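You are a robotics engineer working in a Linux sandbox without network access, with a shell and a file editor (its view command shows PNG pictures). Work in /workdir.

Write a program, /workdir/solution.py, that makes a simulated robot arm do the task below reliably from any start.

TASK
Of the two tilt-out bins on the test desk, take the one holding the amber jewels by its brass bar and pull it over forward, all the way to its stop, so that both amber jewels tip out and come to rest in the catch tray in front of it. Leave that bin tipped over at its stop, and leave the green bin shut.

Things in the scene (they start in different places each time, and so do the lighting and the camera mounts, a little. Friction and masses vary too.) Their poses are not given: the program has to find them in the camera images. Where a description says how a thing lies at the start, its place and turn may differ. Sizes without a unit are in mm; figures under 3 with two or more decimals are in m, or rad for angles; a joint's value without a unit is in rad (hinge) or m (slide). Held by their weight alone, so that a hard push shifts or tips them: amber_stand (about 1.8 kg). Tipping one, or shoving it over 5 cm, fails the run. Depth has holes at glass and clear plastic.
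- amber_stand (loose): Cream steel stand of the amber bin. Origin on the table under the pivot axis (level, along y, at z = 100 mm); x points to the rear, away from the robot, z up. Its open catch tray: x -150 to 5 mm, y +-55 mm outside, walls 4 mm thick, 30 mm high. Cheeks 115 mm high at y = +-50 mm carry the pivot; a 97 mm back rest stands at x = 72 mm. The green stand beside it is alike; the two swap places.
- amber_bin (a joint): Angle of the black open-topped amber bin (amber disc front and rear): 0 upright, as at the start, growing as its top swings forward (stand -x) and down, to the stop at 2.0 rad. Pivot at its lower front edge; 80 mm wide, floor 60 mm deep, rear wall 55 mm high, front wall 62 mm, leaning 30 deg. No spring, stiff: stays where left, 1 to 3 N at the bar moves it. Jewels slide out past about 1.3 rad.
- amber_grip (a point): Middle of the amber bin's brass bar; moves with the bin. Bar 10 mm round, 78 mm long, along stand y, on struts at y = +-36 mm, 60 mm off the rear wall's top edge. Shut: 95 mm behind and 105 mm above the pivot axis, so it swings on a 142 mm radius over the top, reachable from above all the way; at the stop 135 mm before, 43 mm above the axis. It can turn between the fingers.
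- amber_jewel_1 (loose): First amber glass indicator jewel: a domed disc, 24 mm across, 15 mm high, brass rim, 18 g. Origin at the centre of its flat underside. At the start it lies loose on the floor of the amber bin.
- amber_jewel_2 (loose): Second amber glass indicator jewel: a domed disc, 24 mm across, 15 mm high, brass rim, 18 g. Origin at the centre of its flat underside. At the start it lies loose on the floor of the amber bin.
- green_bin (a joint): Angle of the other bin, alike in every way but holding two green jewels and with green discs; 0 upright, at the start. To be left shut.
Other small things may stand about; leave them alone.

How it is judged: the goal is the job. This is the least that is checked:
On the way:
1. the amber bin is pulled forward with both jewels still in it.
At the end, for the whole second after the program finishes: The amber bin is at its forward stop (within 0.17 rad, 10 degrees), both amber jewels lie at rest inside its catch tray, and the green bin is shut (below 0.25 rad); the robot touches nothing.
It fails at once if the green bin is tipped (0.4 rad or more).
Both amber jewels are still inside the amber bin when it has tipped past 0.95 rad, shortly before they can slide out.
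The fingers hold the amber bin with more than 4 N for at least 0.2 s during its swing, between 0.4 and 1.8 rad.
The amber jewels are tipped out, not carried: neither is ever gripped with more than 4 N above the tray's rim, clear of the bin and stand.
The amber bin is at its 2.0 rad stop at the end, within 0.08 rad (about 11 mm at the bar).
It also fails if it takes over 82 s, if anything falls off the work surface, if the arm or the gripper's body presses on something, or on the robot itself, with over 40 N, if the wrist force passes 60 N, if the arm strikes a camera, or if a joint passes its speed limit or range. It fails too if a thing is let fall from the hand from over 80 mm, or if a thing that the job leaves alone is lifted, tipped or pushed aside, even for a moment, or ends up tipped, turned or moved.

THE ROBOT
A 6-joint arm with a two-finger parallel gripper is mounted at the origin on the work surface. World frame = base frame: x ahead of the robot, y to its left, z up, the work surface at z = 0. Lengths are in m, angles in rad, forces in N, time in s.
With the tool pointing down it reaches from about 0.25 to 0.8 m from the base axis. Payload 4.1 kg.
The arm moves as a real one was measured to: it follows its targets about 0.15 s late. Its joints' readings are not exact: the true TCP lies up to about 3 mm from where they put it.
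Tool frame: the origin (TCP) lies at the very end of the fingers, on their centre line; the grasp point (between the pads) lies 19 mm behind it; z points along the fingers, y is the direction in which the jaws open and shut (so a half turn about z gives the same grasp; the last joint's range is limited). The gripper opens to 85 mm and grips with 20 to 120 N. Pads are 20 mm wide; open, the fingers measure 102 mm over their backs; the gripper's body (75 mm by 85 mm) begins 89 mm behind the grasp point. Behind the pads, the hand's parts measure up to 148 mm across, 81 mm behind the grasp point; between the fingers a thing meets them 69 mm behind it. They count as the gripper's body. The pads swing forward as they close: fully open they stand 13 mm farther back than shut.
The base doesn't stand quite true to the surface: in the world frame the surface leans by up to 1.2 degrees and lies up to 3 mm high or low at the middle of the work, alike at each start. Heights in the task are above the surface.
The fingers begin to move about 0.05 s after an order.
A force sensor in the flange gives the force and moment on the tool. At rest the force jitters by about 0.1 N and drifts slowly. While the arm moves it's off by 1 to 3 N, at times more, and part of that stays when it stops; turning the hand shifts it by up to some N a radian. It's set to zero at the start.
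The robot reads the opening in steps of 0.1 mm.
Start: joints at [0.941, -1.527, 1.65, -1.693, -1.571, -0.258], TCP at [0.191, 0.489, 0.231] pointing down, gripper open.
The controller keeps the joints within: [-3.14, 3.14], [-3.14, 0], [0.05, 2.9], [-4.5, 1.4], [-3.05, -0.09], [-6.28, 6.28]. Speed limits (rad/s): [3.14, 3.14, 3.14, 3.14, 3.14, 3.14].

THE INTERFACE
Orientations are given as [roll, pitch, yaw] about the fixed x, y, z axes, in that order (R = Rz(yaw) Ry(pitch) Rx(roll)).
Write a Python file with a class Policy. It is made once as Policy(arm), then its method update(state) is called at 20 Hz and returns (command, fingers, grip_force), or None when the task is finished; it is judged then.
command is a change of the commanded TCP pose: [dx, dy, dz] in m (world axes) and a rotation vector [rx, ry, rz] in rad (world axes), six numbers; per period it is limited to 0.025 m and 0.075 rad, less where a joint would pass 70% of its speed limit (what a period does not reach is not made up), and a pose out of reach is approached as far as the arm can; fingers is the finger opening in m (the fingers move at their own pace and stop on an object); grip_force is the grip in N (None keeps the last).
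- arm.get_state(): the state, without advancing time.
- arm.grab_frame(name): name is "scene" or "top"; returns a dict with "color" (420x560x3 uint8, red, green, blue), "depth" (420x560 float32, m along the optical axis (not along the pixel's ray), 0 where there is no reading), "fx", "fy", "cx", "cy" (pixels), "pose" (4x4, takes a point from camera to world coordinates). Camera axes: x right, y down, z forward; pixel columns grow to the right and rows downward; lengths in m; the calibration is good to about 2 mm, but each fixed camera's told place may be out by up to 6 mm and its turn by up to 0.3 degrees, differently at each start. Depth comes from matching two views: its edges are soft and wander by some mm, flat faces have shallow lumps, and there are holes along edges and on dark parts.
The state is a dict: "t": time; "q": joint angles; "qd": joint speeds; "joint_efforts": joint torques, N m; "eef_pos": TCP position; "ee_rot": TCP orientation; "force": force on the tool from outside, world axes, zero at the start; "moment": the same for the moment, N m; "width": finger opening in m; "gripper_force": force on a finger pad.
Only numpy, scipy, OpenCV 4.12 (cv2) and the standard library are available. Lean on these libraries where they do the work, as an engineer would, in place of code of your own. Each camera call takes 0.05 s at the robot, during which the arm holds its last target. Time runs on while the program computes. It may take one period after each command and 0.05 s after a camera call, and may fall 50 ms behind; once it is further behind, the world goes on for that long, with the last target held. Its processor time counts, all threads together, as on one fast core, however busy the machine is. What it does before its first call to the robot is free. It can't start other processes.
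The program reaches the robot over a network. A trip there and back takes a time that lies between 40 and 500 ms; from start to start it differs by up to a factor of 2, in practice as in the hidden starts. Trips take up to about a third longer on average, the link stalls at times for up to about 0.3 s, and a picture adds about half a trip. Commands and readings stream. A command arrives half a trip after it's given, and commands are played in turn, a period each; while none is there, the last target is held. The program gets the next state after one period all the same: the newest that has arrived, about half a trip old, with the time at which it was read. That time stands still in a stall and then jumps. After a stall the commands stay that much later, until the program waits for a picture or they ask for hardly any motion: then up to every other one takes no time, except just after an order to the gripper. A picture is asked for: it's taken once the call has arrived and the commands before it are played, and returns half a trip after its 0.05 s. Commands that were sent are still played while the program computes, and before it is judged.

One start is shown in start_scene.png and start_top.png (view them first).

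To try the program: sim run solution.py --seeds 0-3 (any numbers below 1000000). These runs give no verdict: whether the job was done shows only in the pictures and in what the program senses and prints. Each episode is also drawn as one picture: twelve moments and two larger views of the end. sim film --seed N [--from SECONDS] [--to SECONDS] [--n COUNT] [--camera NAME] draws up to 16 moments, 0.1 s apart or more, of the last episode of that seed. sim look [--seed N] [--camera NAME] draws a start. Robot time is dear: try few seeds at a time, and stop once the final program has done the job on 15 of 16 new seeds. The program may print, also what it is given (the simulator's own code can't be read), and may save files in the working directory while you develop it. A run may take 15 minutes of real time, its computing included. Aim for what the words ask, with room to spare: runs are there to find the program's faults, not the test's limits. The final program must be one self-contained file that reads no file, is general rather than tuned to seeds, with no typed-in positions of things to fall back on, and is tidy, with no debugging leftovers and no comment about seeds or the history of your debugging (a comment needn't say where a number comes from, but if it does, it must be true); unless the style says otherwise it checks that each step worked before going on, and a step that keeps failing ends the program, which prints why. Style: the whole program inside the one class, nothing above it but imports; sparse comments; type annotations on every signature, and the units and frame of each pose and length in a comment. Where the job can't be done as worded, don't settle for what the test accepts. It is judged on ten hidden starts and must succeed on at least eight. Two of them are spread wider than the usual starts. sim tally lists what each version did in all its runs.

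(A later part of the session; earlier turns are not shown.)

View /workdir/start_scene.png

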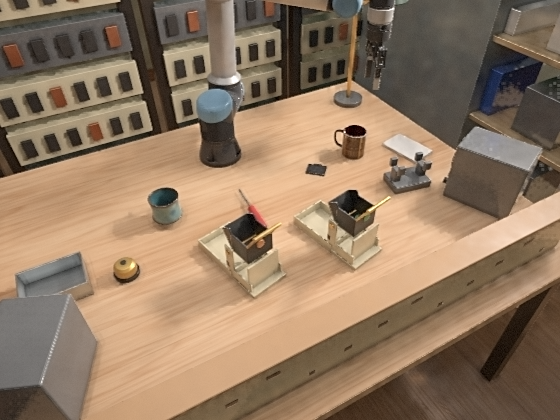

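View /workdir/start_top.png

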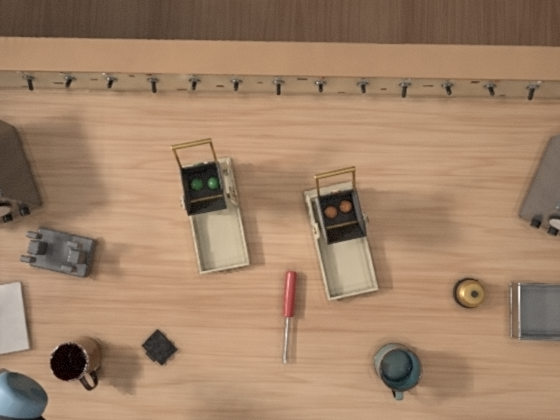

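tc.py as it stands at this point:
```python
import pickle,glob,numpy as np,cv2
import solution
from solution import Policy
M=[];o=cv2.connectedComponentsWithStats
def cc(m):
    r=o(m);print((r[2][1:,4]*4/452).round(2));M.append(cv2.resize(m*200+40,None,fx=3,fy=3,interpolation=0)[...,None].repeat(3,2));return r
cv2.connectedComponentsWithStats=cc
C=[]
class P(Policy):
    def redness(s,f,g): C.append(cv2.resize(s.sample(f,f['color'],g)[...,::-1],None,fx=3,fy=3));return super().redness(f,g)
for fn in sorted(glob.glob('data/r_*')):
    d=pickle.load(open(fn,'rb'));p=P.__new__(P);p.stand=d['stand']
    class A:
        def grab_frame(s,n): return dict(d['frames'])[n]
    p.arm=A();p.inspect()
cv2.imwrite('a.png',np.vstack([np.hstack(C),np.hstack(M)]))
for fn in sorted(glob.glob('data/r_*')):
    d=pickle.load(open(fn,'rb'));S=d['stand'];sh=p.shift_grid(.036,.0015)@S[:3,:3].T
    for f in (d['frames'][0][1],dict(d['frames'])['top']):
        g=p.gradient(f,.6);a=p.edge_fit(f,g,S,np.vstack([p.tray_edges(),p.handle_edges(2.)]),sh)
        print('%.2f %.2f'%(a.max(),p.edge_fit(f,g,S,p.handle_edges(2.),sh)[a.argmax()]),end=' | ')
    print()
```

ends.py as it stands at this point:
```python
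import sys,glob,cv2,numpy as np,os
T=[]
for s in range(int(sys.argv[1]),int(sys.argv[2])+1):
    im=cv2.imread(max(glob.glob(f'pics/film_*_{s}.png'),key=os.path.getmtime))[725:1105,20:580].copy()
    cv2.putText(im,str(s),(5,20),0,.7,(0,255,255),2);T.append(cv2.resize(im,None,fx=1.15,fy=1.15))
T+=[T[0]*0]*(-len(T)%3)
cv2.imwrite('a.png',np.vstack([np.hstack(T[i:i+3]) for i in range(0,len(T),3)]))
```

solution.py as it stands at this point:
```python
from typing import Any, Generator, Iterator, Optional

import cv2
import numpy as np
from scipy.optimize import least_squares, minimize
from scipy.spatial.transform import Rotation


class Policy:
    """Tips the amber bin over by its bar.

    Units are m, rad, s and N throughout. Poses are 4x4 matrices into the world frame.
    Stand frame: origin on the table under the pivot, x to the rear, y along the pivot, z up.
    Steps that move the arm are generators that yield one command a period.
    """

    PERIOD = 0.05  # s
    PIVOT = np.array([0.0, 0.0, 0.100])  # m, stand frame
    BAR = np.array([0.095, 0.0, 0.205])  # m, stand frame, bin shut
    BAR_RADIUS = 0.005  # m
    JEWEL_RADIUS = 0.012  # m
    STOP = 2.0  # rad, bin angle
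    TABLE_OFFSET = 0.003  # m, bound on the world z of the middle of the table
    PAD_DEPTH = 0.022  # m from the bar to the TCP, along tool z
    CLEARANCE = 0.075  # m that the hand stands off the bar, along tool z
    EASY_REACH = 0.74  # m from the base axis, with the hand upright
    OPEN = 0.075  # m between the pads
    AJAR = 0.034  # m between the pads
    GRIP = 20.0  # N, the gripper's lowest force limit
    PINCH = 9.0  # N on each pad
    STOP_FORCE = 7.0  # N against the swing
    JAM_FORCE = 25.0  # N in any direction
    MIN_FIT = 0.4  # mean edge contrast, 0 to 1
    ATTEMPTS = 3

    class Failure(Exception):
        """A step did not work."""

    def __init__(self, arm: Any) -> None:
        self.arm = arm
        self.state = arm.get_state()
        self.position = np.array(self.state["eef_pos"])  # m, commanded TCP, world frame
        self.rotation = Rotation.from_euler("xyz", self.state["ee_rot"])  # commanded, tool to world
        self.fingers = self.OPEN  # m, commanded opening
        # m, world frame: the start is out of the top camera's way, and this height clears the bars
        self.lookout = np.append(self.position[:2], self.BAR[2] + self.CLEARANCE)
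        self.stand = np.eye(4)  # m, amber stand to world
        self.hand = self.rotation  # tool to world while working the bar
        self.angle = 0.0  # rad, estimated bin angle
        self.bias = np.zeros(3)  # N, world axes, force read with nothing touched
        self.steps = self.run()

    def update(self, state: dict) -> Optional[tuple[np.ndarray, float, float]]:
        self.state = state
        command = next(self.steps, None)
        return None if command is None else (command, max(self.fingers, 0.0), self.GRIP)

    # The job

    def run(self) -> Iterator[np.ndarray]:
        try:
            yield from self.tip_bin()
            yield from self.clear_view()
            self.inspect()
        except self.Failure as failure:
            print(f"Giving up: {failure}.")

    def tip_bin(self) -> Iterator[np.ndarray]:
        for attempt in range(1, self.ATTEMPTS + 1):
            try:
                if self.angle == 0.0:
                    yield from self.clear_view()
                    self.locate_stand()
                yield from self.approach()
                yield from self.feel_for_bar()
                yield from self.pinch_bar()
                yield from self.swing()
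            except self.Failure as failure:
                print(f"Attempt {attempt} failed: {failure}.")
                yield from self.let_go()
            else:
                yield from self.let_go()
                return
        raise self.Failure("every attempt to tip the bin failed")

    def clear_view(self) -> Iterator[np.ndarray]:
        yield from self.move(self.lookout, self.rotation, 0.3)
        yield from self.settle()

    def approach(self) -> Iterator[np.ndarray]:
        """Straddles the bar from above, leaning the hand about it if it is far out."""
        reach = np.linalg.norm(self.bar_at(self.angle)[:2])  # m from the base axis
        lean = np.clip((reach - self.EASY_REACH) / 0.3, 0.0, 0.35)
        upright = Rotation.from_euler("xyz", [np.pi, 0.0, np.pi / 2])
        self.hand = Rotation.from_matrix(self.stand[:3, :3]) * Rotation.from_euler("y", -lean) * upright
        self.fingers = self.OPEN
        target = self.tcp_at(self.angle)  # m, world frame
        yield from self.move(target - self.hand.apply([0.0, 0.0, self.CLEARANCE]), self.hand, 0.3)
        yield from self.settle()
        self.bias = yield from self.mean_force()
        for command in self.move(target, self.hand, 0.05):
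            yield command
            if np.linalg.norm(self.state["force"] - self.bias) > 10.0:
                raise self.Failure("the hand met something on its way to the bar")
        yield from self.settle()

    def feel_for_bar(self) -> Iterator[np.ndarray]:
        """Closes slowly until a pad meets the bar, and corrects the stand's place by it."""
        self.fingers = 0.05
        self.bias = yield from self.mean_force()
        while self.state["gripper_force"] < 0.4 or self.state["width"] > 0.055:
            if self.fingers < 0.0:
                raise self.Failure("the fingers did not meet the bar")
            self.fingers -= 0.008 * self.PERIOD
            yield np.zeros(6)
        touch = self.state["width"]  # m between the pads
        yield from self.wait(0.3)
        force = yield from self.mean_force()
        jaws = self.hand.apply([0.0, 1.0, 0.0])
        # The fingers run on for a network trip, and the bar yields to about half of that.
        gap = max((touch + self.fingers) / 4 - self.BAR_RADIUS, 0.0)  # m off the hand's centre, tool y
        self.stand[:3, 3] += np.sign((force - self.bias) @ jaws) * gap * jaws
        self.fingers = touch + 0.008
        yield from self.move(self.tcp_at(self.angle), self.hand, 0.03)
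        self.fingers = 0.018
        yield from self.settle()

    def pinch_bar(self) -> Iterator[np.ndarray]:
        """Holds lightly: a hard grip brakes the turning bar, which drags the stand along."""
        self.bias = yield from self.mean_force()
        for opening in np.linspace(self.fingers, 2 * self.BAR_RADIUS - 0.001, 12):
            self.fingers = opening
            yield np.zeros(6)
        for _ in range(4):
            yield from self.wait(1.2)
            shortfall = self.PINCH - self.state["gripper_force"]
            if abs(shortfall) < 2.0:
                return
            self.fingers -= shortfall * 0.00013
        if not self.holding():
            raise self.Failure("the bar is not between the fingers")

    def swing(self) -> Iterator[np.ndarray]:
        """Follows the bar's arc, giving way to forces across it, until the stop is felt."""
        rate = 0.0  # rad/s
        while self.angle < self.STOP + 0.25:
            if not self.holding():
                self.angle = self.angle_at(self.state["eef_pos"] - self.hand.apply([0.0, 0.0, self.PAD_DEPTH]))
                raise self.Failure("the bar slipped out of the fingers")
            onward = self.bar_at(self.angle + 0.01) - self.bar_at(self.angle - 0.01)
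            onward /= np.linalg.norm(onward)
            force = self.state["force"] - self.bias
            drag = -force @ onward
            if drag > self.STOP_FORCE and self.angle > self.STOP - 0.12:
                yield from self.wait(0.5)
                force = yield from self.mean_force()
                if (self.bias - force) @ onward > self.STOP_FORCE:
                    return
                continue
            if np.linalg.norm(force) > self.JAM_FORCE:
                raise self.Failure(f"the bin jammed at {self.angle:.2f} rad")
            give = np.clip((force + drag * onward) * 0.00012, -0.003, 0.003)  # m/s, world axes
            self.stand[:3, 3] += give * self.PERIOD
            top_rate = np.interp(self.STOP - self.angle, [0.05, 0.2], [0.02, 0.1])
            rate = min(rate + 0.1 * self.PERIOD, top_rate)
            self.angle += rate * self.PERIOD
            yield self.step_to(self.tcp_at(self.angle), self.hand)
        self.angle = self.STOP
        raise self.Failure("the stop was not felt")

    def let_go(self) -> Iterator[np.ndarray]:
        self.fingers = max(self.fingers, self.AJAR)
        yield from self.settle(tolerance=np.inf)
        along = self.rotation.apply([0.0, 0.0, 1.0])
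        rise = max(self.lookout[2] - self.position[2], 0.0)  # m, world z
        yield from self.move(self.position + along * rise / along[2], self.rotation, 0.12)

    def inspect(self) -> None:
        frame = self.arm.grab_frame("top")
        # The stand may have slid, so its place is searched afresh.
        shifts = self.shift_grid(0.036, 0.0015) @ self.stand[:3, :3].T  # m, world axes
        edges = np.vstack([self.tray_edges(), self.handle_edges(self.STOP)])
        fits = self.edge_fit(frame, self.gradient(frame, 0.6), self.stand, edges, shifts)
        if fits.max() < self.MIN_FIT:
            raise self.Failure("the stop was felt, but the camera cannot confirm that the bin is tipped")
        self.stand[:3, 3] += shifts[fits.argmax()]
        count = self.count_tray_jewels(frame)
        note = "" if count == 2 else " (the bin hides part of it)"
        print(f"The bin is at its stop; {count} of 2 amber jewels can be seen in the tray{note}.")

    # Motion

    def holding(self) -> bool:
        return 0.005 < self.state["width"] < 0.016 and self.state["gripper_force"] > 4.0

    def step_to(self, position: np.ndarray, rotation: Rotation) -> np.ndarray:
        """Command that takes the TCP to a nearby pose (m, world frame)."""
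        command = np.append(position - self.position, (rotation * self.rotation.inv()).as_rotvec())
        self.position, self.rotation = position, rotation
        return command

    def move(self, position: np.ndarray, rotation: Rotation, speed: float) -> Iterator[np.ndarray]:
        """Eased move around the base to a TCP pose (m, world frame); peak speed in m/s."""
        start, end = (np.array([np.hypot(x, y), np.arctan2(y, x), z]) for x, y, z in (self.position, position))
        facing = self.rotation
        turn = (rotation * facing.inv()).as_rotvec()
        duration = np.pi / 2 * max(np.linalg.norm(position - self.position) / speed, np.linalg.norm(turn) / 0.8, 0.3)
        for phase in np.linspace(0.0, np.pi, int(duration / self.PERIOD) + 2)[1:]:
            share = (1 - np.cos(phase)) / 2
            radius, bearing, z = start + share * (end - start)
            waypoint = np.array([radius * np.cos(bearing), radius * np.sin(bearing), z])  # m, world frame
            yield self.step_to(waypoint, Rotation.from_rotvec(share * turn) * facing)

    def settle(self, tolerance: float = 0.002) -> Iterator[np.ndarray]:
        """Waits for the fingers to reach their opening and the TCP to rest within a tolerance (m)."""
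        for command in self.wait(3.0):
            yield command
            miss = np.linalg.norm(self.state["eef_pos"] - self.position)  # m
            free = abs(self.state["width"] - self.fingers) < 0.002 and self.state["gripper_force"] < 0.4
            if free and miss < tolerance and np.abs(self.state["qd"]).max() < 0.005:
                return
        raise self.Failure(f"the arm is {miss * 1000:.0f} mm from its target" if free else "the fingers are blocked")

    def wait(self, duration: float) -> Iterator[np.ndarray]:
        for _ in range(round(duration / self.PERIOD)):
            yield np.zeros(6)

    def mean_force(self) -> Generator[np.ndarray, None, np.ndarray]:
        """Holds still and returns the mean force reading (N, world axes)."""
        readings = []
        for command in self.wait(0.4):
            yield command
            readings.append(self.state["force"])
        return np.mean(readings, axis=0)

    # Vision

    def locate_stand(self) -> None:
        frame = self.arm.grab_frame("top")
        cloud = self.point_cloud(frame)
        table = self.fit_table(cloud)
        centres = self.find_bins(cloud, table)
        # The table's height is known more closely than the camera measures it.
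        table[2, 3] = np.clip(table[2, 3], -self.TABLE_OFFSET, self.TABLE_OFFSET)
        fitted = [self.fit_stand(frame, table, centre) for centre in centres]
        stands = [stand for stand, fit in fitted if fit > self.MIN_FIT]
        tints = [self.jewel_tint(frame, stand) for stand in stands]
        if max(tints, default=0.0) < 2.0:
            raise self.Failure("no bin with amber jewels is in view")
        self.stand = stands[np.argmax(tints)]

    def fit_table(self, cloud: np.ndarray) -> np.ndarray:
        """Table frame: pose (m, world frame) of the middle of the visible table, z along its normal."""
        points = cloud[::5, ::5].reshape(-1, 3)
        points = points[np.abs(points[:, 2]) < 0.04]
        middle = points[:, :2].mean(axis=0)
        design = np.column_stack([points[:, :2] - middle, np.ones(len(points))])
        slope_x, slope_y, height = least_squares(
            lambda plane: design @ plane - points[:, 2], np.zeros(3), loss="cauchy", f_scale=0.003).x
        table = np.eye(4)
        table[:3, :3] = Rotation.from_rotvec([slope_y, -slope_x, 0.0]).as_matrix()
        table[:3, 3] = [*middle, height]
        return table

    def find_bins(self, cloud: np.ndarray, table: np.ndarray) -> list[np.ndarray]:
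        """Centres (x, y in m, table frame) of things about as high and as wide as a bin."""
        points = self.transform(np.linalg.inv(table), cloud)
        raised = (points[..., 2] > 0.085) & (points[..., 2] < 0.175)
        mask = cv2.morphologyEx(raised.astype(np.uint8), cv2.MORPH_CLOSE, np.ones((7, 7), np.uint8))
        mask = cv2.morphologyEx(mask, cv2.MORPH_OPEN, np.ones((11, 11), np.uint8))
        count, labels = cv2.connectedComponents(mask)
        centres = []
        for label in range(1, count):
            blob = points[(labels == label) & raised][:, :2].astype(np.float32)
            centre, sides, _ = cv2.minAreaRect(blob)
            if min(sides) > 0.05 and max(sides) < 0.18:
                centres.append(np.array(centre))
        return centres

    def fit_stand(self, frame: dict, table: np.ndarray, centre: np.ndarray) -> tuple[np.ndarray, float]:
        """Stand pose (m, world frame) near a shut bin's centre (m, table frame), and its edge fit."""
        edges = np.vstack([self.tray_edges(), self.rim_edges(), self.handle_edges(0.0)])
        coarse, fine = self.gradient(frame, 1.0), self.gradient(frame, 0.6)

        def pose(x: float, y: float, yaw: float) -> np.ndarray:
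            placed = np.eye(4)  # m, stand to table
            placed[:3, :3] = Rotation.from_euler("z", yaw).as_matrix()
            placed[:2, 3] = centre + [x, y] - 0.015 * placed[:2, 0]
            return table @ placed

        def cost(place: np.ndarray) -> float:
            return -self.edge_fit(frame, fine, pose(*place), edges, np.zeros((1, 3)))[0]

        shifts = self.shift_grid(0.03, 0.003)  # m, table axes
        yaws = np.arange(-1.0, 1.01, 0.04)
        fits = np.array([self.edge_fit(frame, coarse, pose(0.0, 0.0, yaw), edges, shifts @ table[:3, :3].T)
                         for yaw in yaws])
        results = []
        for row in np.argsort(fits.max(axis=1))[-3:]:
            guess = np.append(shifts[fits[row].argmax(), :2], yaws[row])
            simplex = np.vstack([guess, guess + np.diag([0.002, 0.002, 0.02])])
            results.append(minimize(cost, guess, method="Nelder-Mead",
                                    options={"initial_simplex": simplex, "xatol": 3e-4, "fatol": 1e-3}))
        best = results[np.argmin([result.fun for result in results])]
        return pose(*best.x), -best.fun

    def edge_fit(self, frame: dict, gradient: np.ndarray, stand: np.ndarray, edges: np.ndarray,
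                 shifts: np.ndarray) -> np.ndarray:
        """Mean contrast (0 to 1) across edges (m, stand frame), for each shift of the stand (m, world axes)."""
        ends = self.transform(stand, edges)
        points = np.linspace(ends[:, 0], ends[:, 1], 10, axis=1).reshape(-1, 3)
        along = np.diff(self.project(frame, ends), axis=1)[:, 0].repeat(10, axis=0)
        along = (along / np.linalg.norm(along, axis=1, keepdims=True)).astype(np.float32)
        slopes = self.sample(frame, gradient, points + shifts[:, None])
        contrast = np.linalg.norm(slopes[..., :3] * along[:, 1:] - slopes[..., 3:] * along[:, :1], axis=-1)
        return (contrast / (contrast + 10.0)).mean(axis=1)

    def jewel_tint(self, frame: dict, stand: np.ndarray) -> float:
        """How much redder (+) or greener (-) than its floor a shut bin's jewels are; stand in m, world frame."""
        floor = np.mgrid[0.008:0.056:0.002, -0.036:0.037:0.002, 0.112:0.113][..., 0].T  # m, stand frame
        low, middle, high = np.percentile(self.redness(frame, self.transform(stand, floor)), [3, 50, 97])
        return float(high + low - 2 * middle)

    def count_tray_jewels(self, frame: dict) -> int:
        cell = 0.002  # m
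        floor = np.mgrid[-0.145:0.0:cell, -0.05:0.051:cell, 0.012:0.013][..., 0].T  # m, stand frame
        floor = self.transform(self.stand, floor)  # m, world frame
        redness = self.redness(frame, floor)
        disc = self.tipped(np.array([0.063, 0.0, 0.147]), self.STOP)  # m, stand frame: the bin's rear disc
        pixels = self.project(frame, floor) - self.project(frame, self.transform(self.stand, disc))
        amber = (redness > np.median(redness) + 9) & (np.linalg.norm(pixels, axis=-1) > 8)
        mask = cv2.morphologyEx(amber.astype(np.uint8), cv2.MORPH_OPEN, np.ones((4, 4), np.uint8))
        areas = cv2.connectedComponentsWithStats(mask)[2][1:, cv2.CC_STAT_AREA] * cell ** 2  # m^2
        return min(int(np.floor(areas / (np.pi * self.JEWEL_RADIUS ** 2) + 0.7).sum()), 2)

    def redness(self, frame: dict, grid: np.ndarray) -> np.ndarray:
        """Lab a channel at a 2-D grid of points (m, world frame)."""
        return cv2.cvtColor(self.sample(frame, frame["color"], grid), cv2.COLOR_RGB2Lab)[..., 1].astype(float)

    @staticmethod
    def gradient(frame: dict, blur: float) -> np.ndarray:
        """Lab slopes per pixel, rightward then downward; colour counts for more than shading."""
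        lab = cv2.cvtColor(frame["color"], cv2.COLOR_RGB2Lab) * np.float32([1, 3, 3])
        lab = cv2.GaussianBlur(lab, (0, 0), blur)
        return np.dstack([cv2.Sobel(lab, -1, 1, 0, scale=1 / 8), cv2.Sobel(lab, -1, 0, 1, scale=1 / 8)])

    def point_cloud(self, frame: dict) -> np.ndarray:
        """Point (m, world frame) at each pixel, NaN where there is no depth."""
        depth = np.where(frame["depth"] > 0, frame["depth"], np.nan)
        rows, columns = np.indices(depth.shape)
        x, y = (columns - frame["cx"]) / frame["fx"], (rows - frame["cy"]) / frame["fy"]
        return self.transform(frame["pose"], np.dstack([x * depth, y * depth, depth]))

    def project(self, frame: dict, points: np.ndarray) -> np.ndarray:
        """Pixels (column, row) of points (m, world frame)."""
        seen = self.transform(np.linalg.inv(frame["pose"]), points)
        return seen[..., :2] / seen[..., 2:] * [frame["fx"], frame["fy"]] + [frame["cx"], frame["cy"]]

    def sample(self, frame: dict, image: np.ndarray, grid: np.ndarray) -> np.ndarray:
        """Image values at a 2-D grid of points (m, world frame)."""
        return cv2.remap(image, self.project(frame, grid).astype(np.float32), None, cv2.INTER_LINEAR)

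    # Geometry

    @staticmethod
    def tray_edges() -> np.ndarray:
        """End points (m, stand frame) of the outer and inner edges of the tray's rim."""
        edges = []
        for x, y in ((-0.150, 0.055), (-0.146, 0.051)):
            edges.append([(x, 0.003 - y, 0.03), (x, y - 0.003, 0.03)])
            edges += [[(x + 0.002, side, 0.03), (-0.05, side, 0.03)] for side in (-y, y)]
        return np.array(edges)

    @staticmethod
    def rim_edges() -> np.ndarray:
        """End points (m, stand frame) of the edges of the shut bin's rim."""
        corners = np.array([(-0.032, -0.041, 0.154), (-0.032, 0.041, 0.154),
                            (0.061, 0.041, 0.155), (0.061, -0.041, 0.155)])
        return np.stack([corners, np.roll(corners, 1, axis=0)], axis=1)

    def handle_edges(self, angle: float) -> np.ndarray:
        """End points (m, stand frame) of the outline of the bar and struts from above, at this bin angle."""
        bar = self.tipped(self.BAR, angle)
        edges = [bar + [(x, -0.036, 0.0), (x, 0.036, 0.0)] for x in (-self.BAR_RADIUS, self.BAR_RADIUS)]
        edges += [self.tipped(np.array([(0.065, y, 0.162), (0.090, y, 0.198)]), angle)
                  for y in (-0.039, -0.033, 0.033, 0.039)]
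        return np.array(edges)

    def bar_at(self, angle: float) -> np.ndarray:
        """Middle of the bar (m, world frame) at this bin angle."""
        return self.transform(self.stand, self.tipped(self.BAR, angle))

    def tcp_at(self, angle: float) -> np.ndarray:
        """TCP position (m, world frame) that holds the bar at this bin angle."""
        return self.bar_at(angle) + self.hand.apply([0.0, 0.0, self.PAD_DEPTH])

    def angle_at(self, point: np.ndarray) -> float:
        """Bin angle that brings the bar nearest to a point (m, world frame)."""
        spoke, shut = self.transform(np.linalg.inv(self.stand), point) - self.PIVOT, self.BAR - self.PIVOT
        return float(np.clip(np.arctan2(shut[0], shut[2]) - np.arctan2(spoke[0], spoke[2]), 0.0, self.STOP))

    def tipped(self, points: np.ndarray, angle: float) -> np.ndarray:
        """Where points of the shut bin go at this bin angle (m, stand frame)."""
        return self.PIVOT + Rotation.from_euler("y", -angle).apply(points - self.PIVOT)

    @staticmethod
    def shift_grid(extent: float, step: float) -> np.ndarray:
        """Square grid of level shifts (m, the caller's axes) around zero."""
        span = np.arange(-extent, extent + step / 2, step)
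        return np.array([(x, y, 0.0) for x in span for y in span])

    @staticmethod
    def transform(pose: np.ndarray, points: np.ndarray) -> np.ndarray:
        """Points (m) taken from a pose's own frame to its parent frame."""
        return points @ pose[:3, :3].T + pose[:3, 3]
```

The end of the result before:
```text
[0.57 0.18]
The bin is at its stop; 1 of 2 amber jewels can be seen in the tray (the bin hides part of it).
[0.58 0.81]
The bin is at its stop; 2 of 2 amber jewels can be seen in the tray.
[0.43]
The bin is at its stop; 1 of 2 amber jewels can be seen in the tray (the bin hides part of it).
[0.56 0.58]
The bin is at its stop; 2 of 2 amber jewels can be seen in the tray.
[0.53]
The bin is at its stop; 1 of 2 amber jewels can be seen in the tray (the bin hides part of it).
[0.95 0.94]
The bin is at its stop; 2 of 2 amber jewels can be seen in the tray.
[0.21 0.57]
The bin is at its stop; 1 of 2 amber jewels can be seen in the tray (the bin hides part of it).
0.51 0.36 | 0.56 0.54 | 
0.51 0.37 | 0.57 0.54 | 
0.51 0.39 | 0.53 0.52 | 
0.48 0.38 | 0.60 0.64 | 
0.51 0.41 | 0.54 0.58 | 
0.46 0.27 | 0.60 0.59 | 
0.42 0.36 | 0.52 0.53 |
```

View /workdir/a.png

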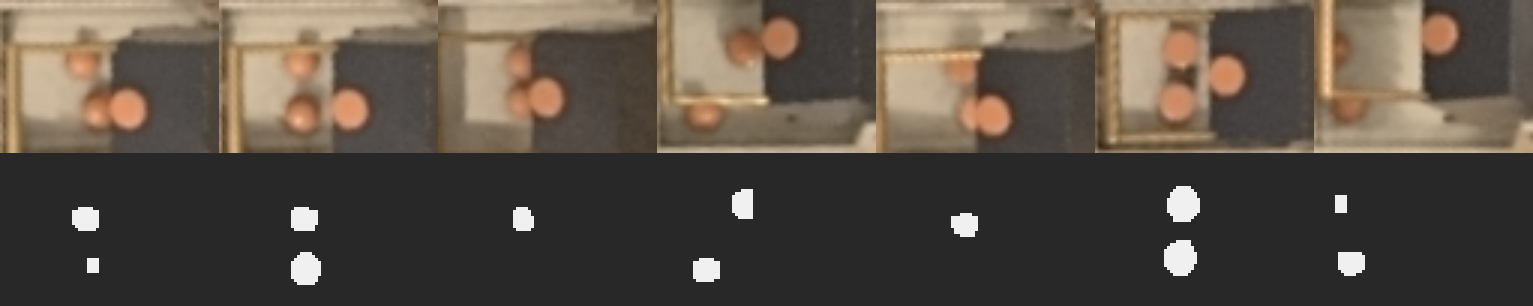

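```bash
cd /workdir; cat > ed.py <<'E'
s=open('solution.py').read()
a=s.index("        fits = self.edge_fit(frame, self.gradient(frame, 0.6), self.stand, edges");b=s.index("        count = self.count_tray")
s=s[:a]+'''        gradient = self.gradient(frame, 0.6)
        self.stand[:3, 3] += shifts[self.edge_fit(frame, gradient, self.stand, edges, shifts).argmax()]
        if self.edge_fit(frame, gradient, self.stand, self.handle_edges(self.STOP), np.zeros((1, 3)))[0] < 0.44:
            raise self.Failure("the stop was felt, but the camera cannot confirm that the bin is tipped")
'''+s[b:]
s=s.replace("0.0, 0.147]","0.0, 0.145]").replace("axis=-1) > 8)","axis=-1) > 7)").replace("np.ones((4, 4)","np.ones((3, 3)").replace("np.median(redness) + 9","np.median(redness) + 8")
s=s.replace('''        return min(int(np.floor(areas / (np.pi * self.JEWEL_RADIUS ** 2) + 0.7).sum()), 2)
''','''        sizes = areas / (np.pi * self.JEWEL_RADIUS ** 2)
        # A jewel may be partly hidden, and two that touch make one blob.
        return min(int(np.sum(sizes > 0.1) + np.sum(sizes > 1.3)), 2)
''')
open('solution.py','w').write(s)
E
python3 ed.py; python3 tc.py | head -14;  sim run solution.py --seeds 200-205; python3 ends.py 200 205
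```

View /workdir/a.png

```text
[0.71 0.59]
The bin is at its stop; 2 of 2 amber jewels can be seen in the tray.
[0.73 0.89]
The bin is at its stop; 2 of 2 amber jewels can be seen in the tray.
[1.12]
The bin is at its stop; 1 of 2 amber jewels can be seen in the tray (the bin hides part of it).
[0.75 0.72]
The bin is at its stop; 2 of 2 amber jewels can be seen in the tray.
[0.61]
The bin is at its stop; 1 of 2 amber jewels can be seen in the tray (the bin hides part of it).
[1.   1.09]
The bin is at its stop; 2 of 2 amber jewels can be seen in the tray.
[0.39 0.71]
The bin is at its stop; 2 of 2 amber jewels can be seen in the tray.
seed 200: ran (51.45 s, 0.91 s of it while the program computed)
  peaks (forces smoothed over 0.04 s; joint_speed as a share of its limit): {'wrist_N': 23.45, 'joint_speed': 0.2}
  printed:
    The bin is at its stop; 2 of 2 amber jewels can be seen in the tray.
seed 201: ran (53.4 s, 0.86 s of it while the program computed)
  peaks (forces smoothed over 0.04 s; joint_speed as a share of its limit): {'wrist_N': 24.46, 'joint_speed': 0.22}
  printed:
    The bin is at its stop; 2 of 2 amber jewels can be seen in the tray.
seed 202: ran (53.79 s, 0.76 s of it while the program computed)
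  peaks (forces smoothed over 0.04 s; joint_speed as a share of its limit): {'wrist_N': 27.75, 'joint_speed': 0.27}
  printed:
    The bin is at its stop; 2 of 2 amber jewels can be seen in the tray.
seed 203: ran (51.18 s, 0.89 s of it while the program computed)
  peaks (forces smoothed over 0.04 s; joint_speed as a share of its limit): {'wrist_N': 24.37, 'joint_speed': 0.19}
  printed:
    The bin is at its stop; 2 of 2 amber jewels can be seen in the tray.
seed 204: ran (54.26 s, 0.72 s of it while the program computed)
  peaks (forces smoothed over 0.04 s; joint_speed as a share of its limit): {'wrist_N': 21.87, 'joint_speed': 0.19}
  printed:
    The bin is at its stop; 1 of 2 amber jewels can be seen in the tray (the bin hides part of it).
seed 205: ran (52.91 s, 0.92 s of it while the program computed)
  peaks (forces smoothed over 0.04 s; joint_speed as a share of its limit): {'wrist_N': 23.11, 'joint_speed': 0.18}
  printed:
    The bin is at its stop; 2 of 2 amber jewels can be seen in the tray.
seed 200 drawn, picture: /workdir/pics/film_27_200.png
seed 201 drawn, picture: /workdir/pics/film_27_201.png
seed 202 drawn, picture: /workdir/pics/film_27_202.png
seed 203 drawn, picture: /workdir/pics/film_27_203.png
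seed 204 drawn, picture: /workdir/pics/film_27_204.png
seed 205 drawn, picture: /workdir/pics/film_27_205.png
6 run
```

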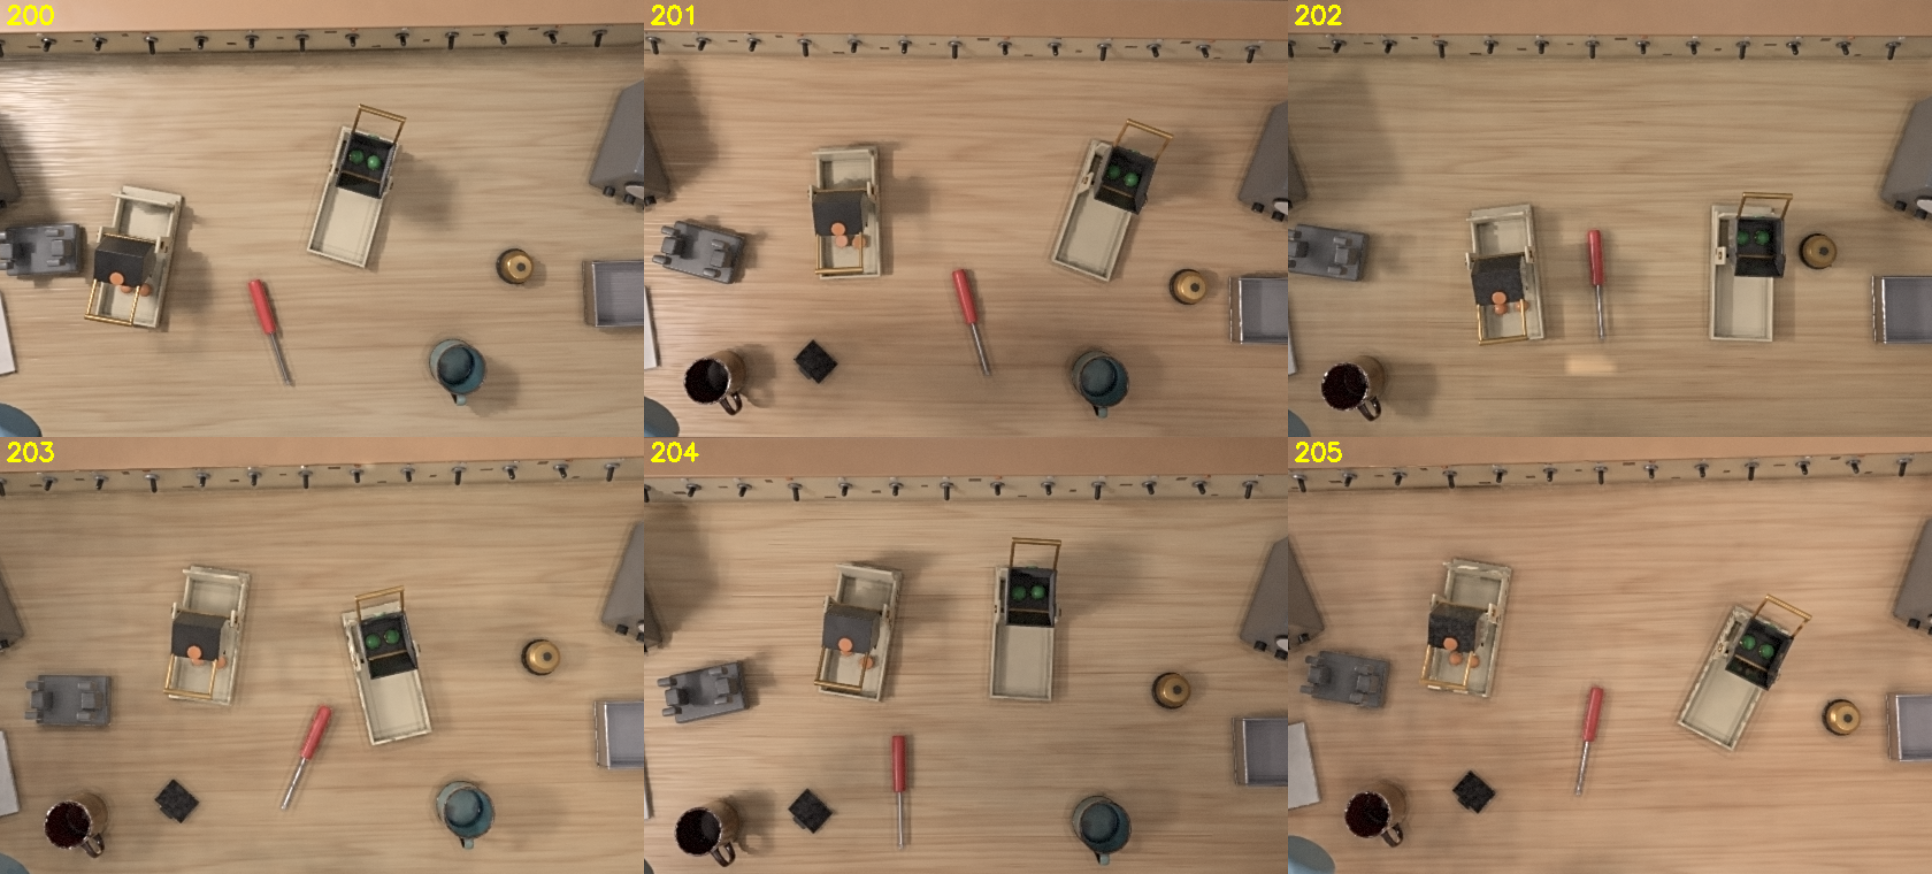

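```bash
cd /workdir; sim run solution.py --seeds 206-210 | grep -v 'drawn\|printed'; sim run solution.py --seeds 211-215| grep -v 'drawn\|printed'; python3 ends.py 206 215
cat > z.py <<'E'
import glob,cv2,numpy as np,os
T=[]
for s in range(200,216):
    im=cv2.imread(max(glob.glob(f'pics/film_*_{s}.png'),key=os.path.getmtime))[675:,:600]
    L=cv2.cvtColor(im,cv2.COLOR_BGR2Lab).astype(int)-128
    m=cv2.blur(((L[...,1]>15)&(L[...,2]>L[...,1])&(L[...,2]<1.8*L[...,1])).astype('f4'),(11,11));m[:,:90]=0
    y,x=np.unravel_index(m.argmax(),m.shape)
    t=cv2.resize(cv2.getRectSubPix(im.copy(),(101,101),(float(x),float(y))),None,fx=4,fy=4,interpolation=cv2.INTER_CUBIC);cv2.putText(t,str(s),(5,20),0,.7,(0,255,255),2);T.append(t)
cv2.imwrite('b.png',np.vstack([np.hstack(T[i:i+4]) for i in range(0,16,4)]))
E
python3 z.py
```

View /workdir/a.png

View /workdir/b.png

```text
seed 206: ran (54.63 s, 0.79 s of it while the program computed)
  peaks (forces smoothed over 0.04 s; joint_speed as a share of its limit): {'wrist_N': 25.22, 'joint_speed': 0.21}
    The bin is at its stop; 1 of 2 amber jewels can be seen in the tray (the bin hides part of it).
seed 207: ran (50.39 s, 0.73 s of it while the program computed)
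  peaks (forces smoothed over 0.04 s; joint_speed as a share of its limit): {'wrist_N': 24.66, 'joint_speed': 0.24}
    The bin is at its stop; 2 of 2 amber jewels can be seen in the tray.
seed 208: ran (51.42 s, 0.79 s of it while the program computed)
  peaks (forces smoothed over 0.04 s; joint_speed as a share of its limit): {'wrist_N': 25.28, 'joint_speed': 0.23}
    The bin is at its stop; 2 of 2 amber jewels can be seen in the tray.
seed 209: ran (55.46 s, 0.78 s of it while the program computed)
  peaks (forces smoothed over 0.04 s; joint_speed as a share of its limit): {'wrist_N': 21.74, 'joint_speed': 0.24}
    The bin is at its stop; 2 of 2 amber jewels can be seen in the tray.
seed 210: ran (55.81 s, 0.85 s of it while the program computed)
  peaks (forces smoothed over 0.04 s; joint_speed as a share of its limit): {'wrist_N': 23.12, 'joint_speed': 0.21}
    The bin is at its stop; 2 of 2 amber jewels can be seen in the tray.
5 run
seed 211: ran (51.93 s, 1.13 s of it while the program computed)
  peaks (forces smoothed over 0.04 s; joint_speed as a share of its limit): {'wrist_N': 24.73, 'joint_speed': 0.23}
    The bin is at its stop; 2 of 2 amber jewels can be seen in the tray.
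seed 212: ran (57.28 s, 1.13 s of it while the program computed)
  peaks (forces smoothed over 0.04 s; joint_speed as a share of its limit): {'wrist_N': 21.97, 'joint_speed': 0.22}
    The bin is at its stop; 2 of 2 amber jewels can be seen in the tray.
seed 213: ran (55.83 s, 0.83 s of it while the program computed)
  peaks (forces smoothed over 0.04 s; joint_speed as a share of its limit): {'wrist_N': 24.35, 'joint_speed': 0.26}
    The bin is at its stop; 2 of 2 amber jewels can be seen in the tray.
seed 214: ran (54.04 s, 0.79 s of it while the program computed)
  peaks (forces smoothed over 0.04 s; joint_speed as a share of its limit): {'wrist_N': 22.19, 'joint_speed': 0.26}
    The bin is at its stop; 1 of 2 amber jewels can be seen in the tray (the bin hides part of it).
seed 215: ran (55.25 s, 0.78 s of it while the program computed)
  peaks (forces smoothed over 0.04 s; joint_speed as a share of its limit): {'wrist_N': 25.27, 'joint_speed': 0.23}
    The bin is at its stop; 2 of 2 amber jewels can be seen in the tray.
5 run
```

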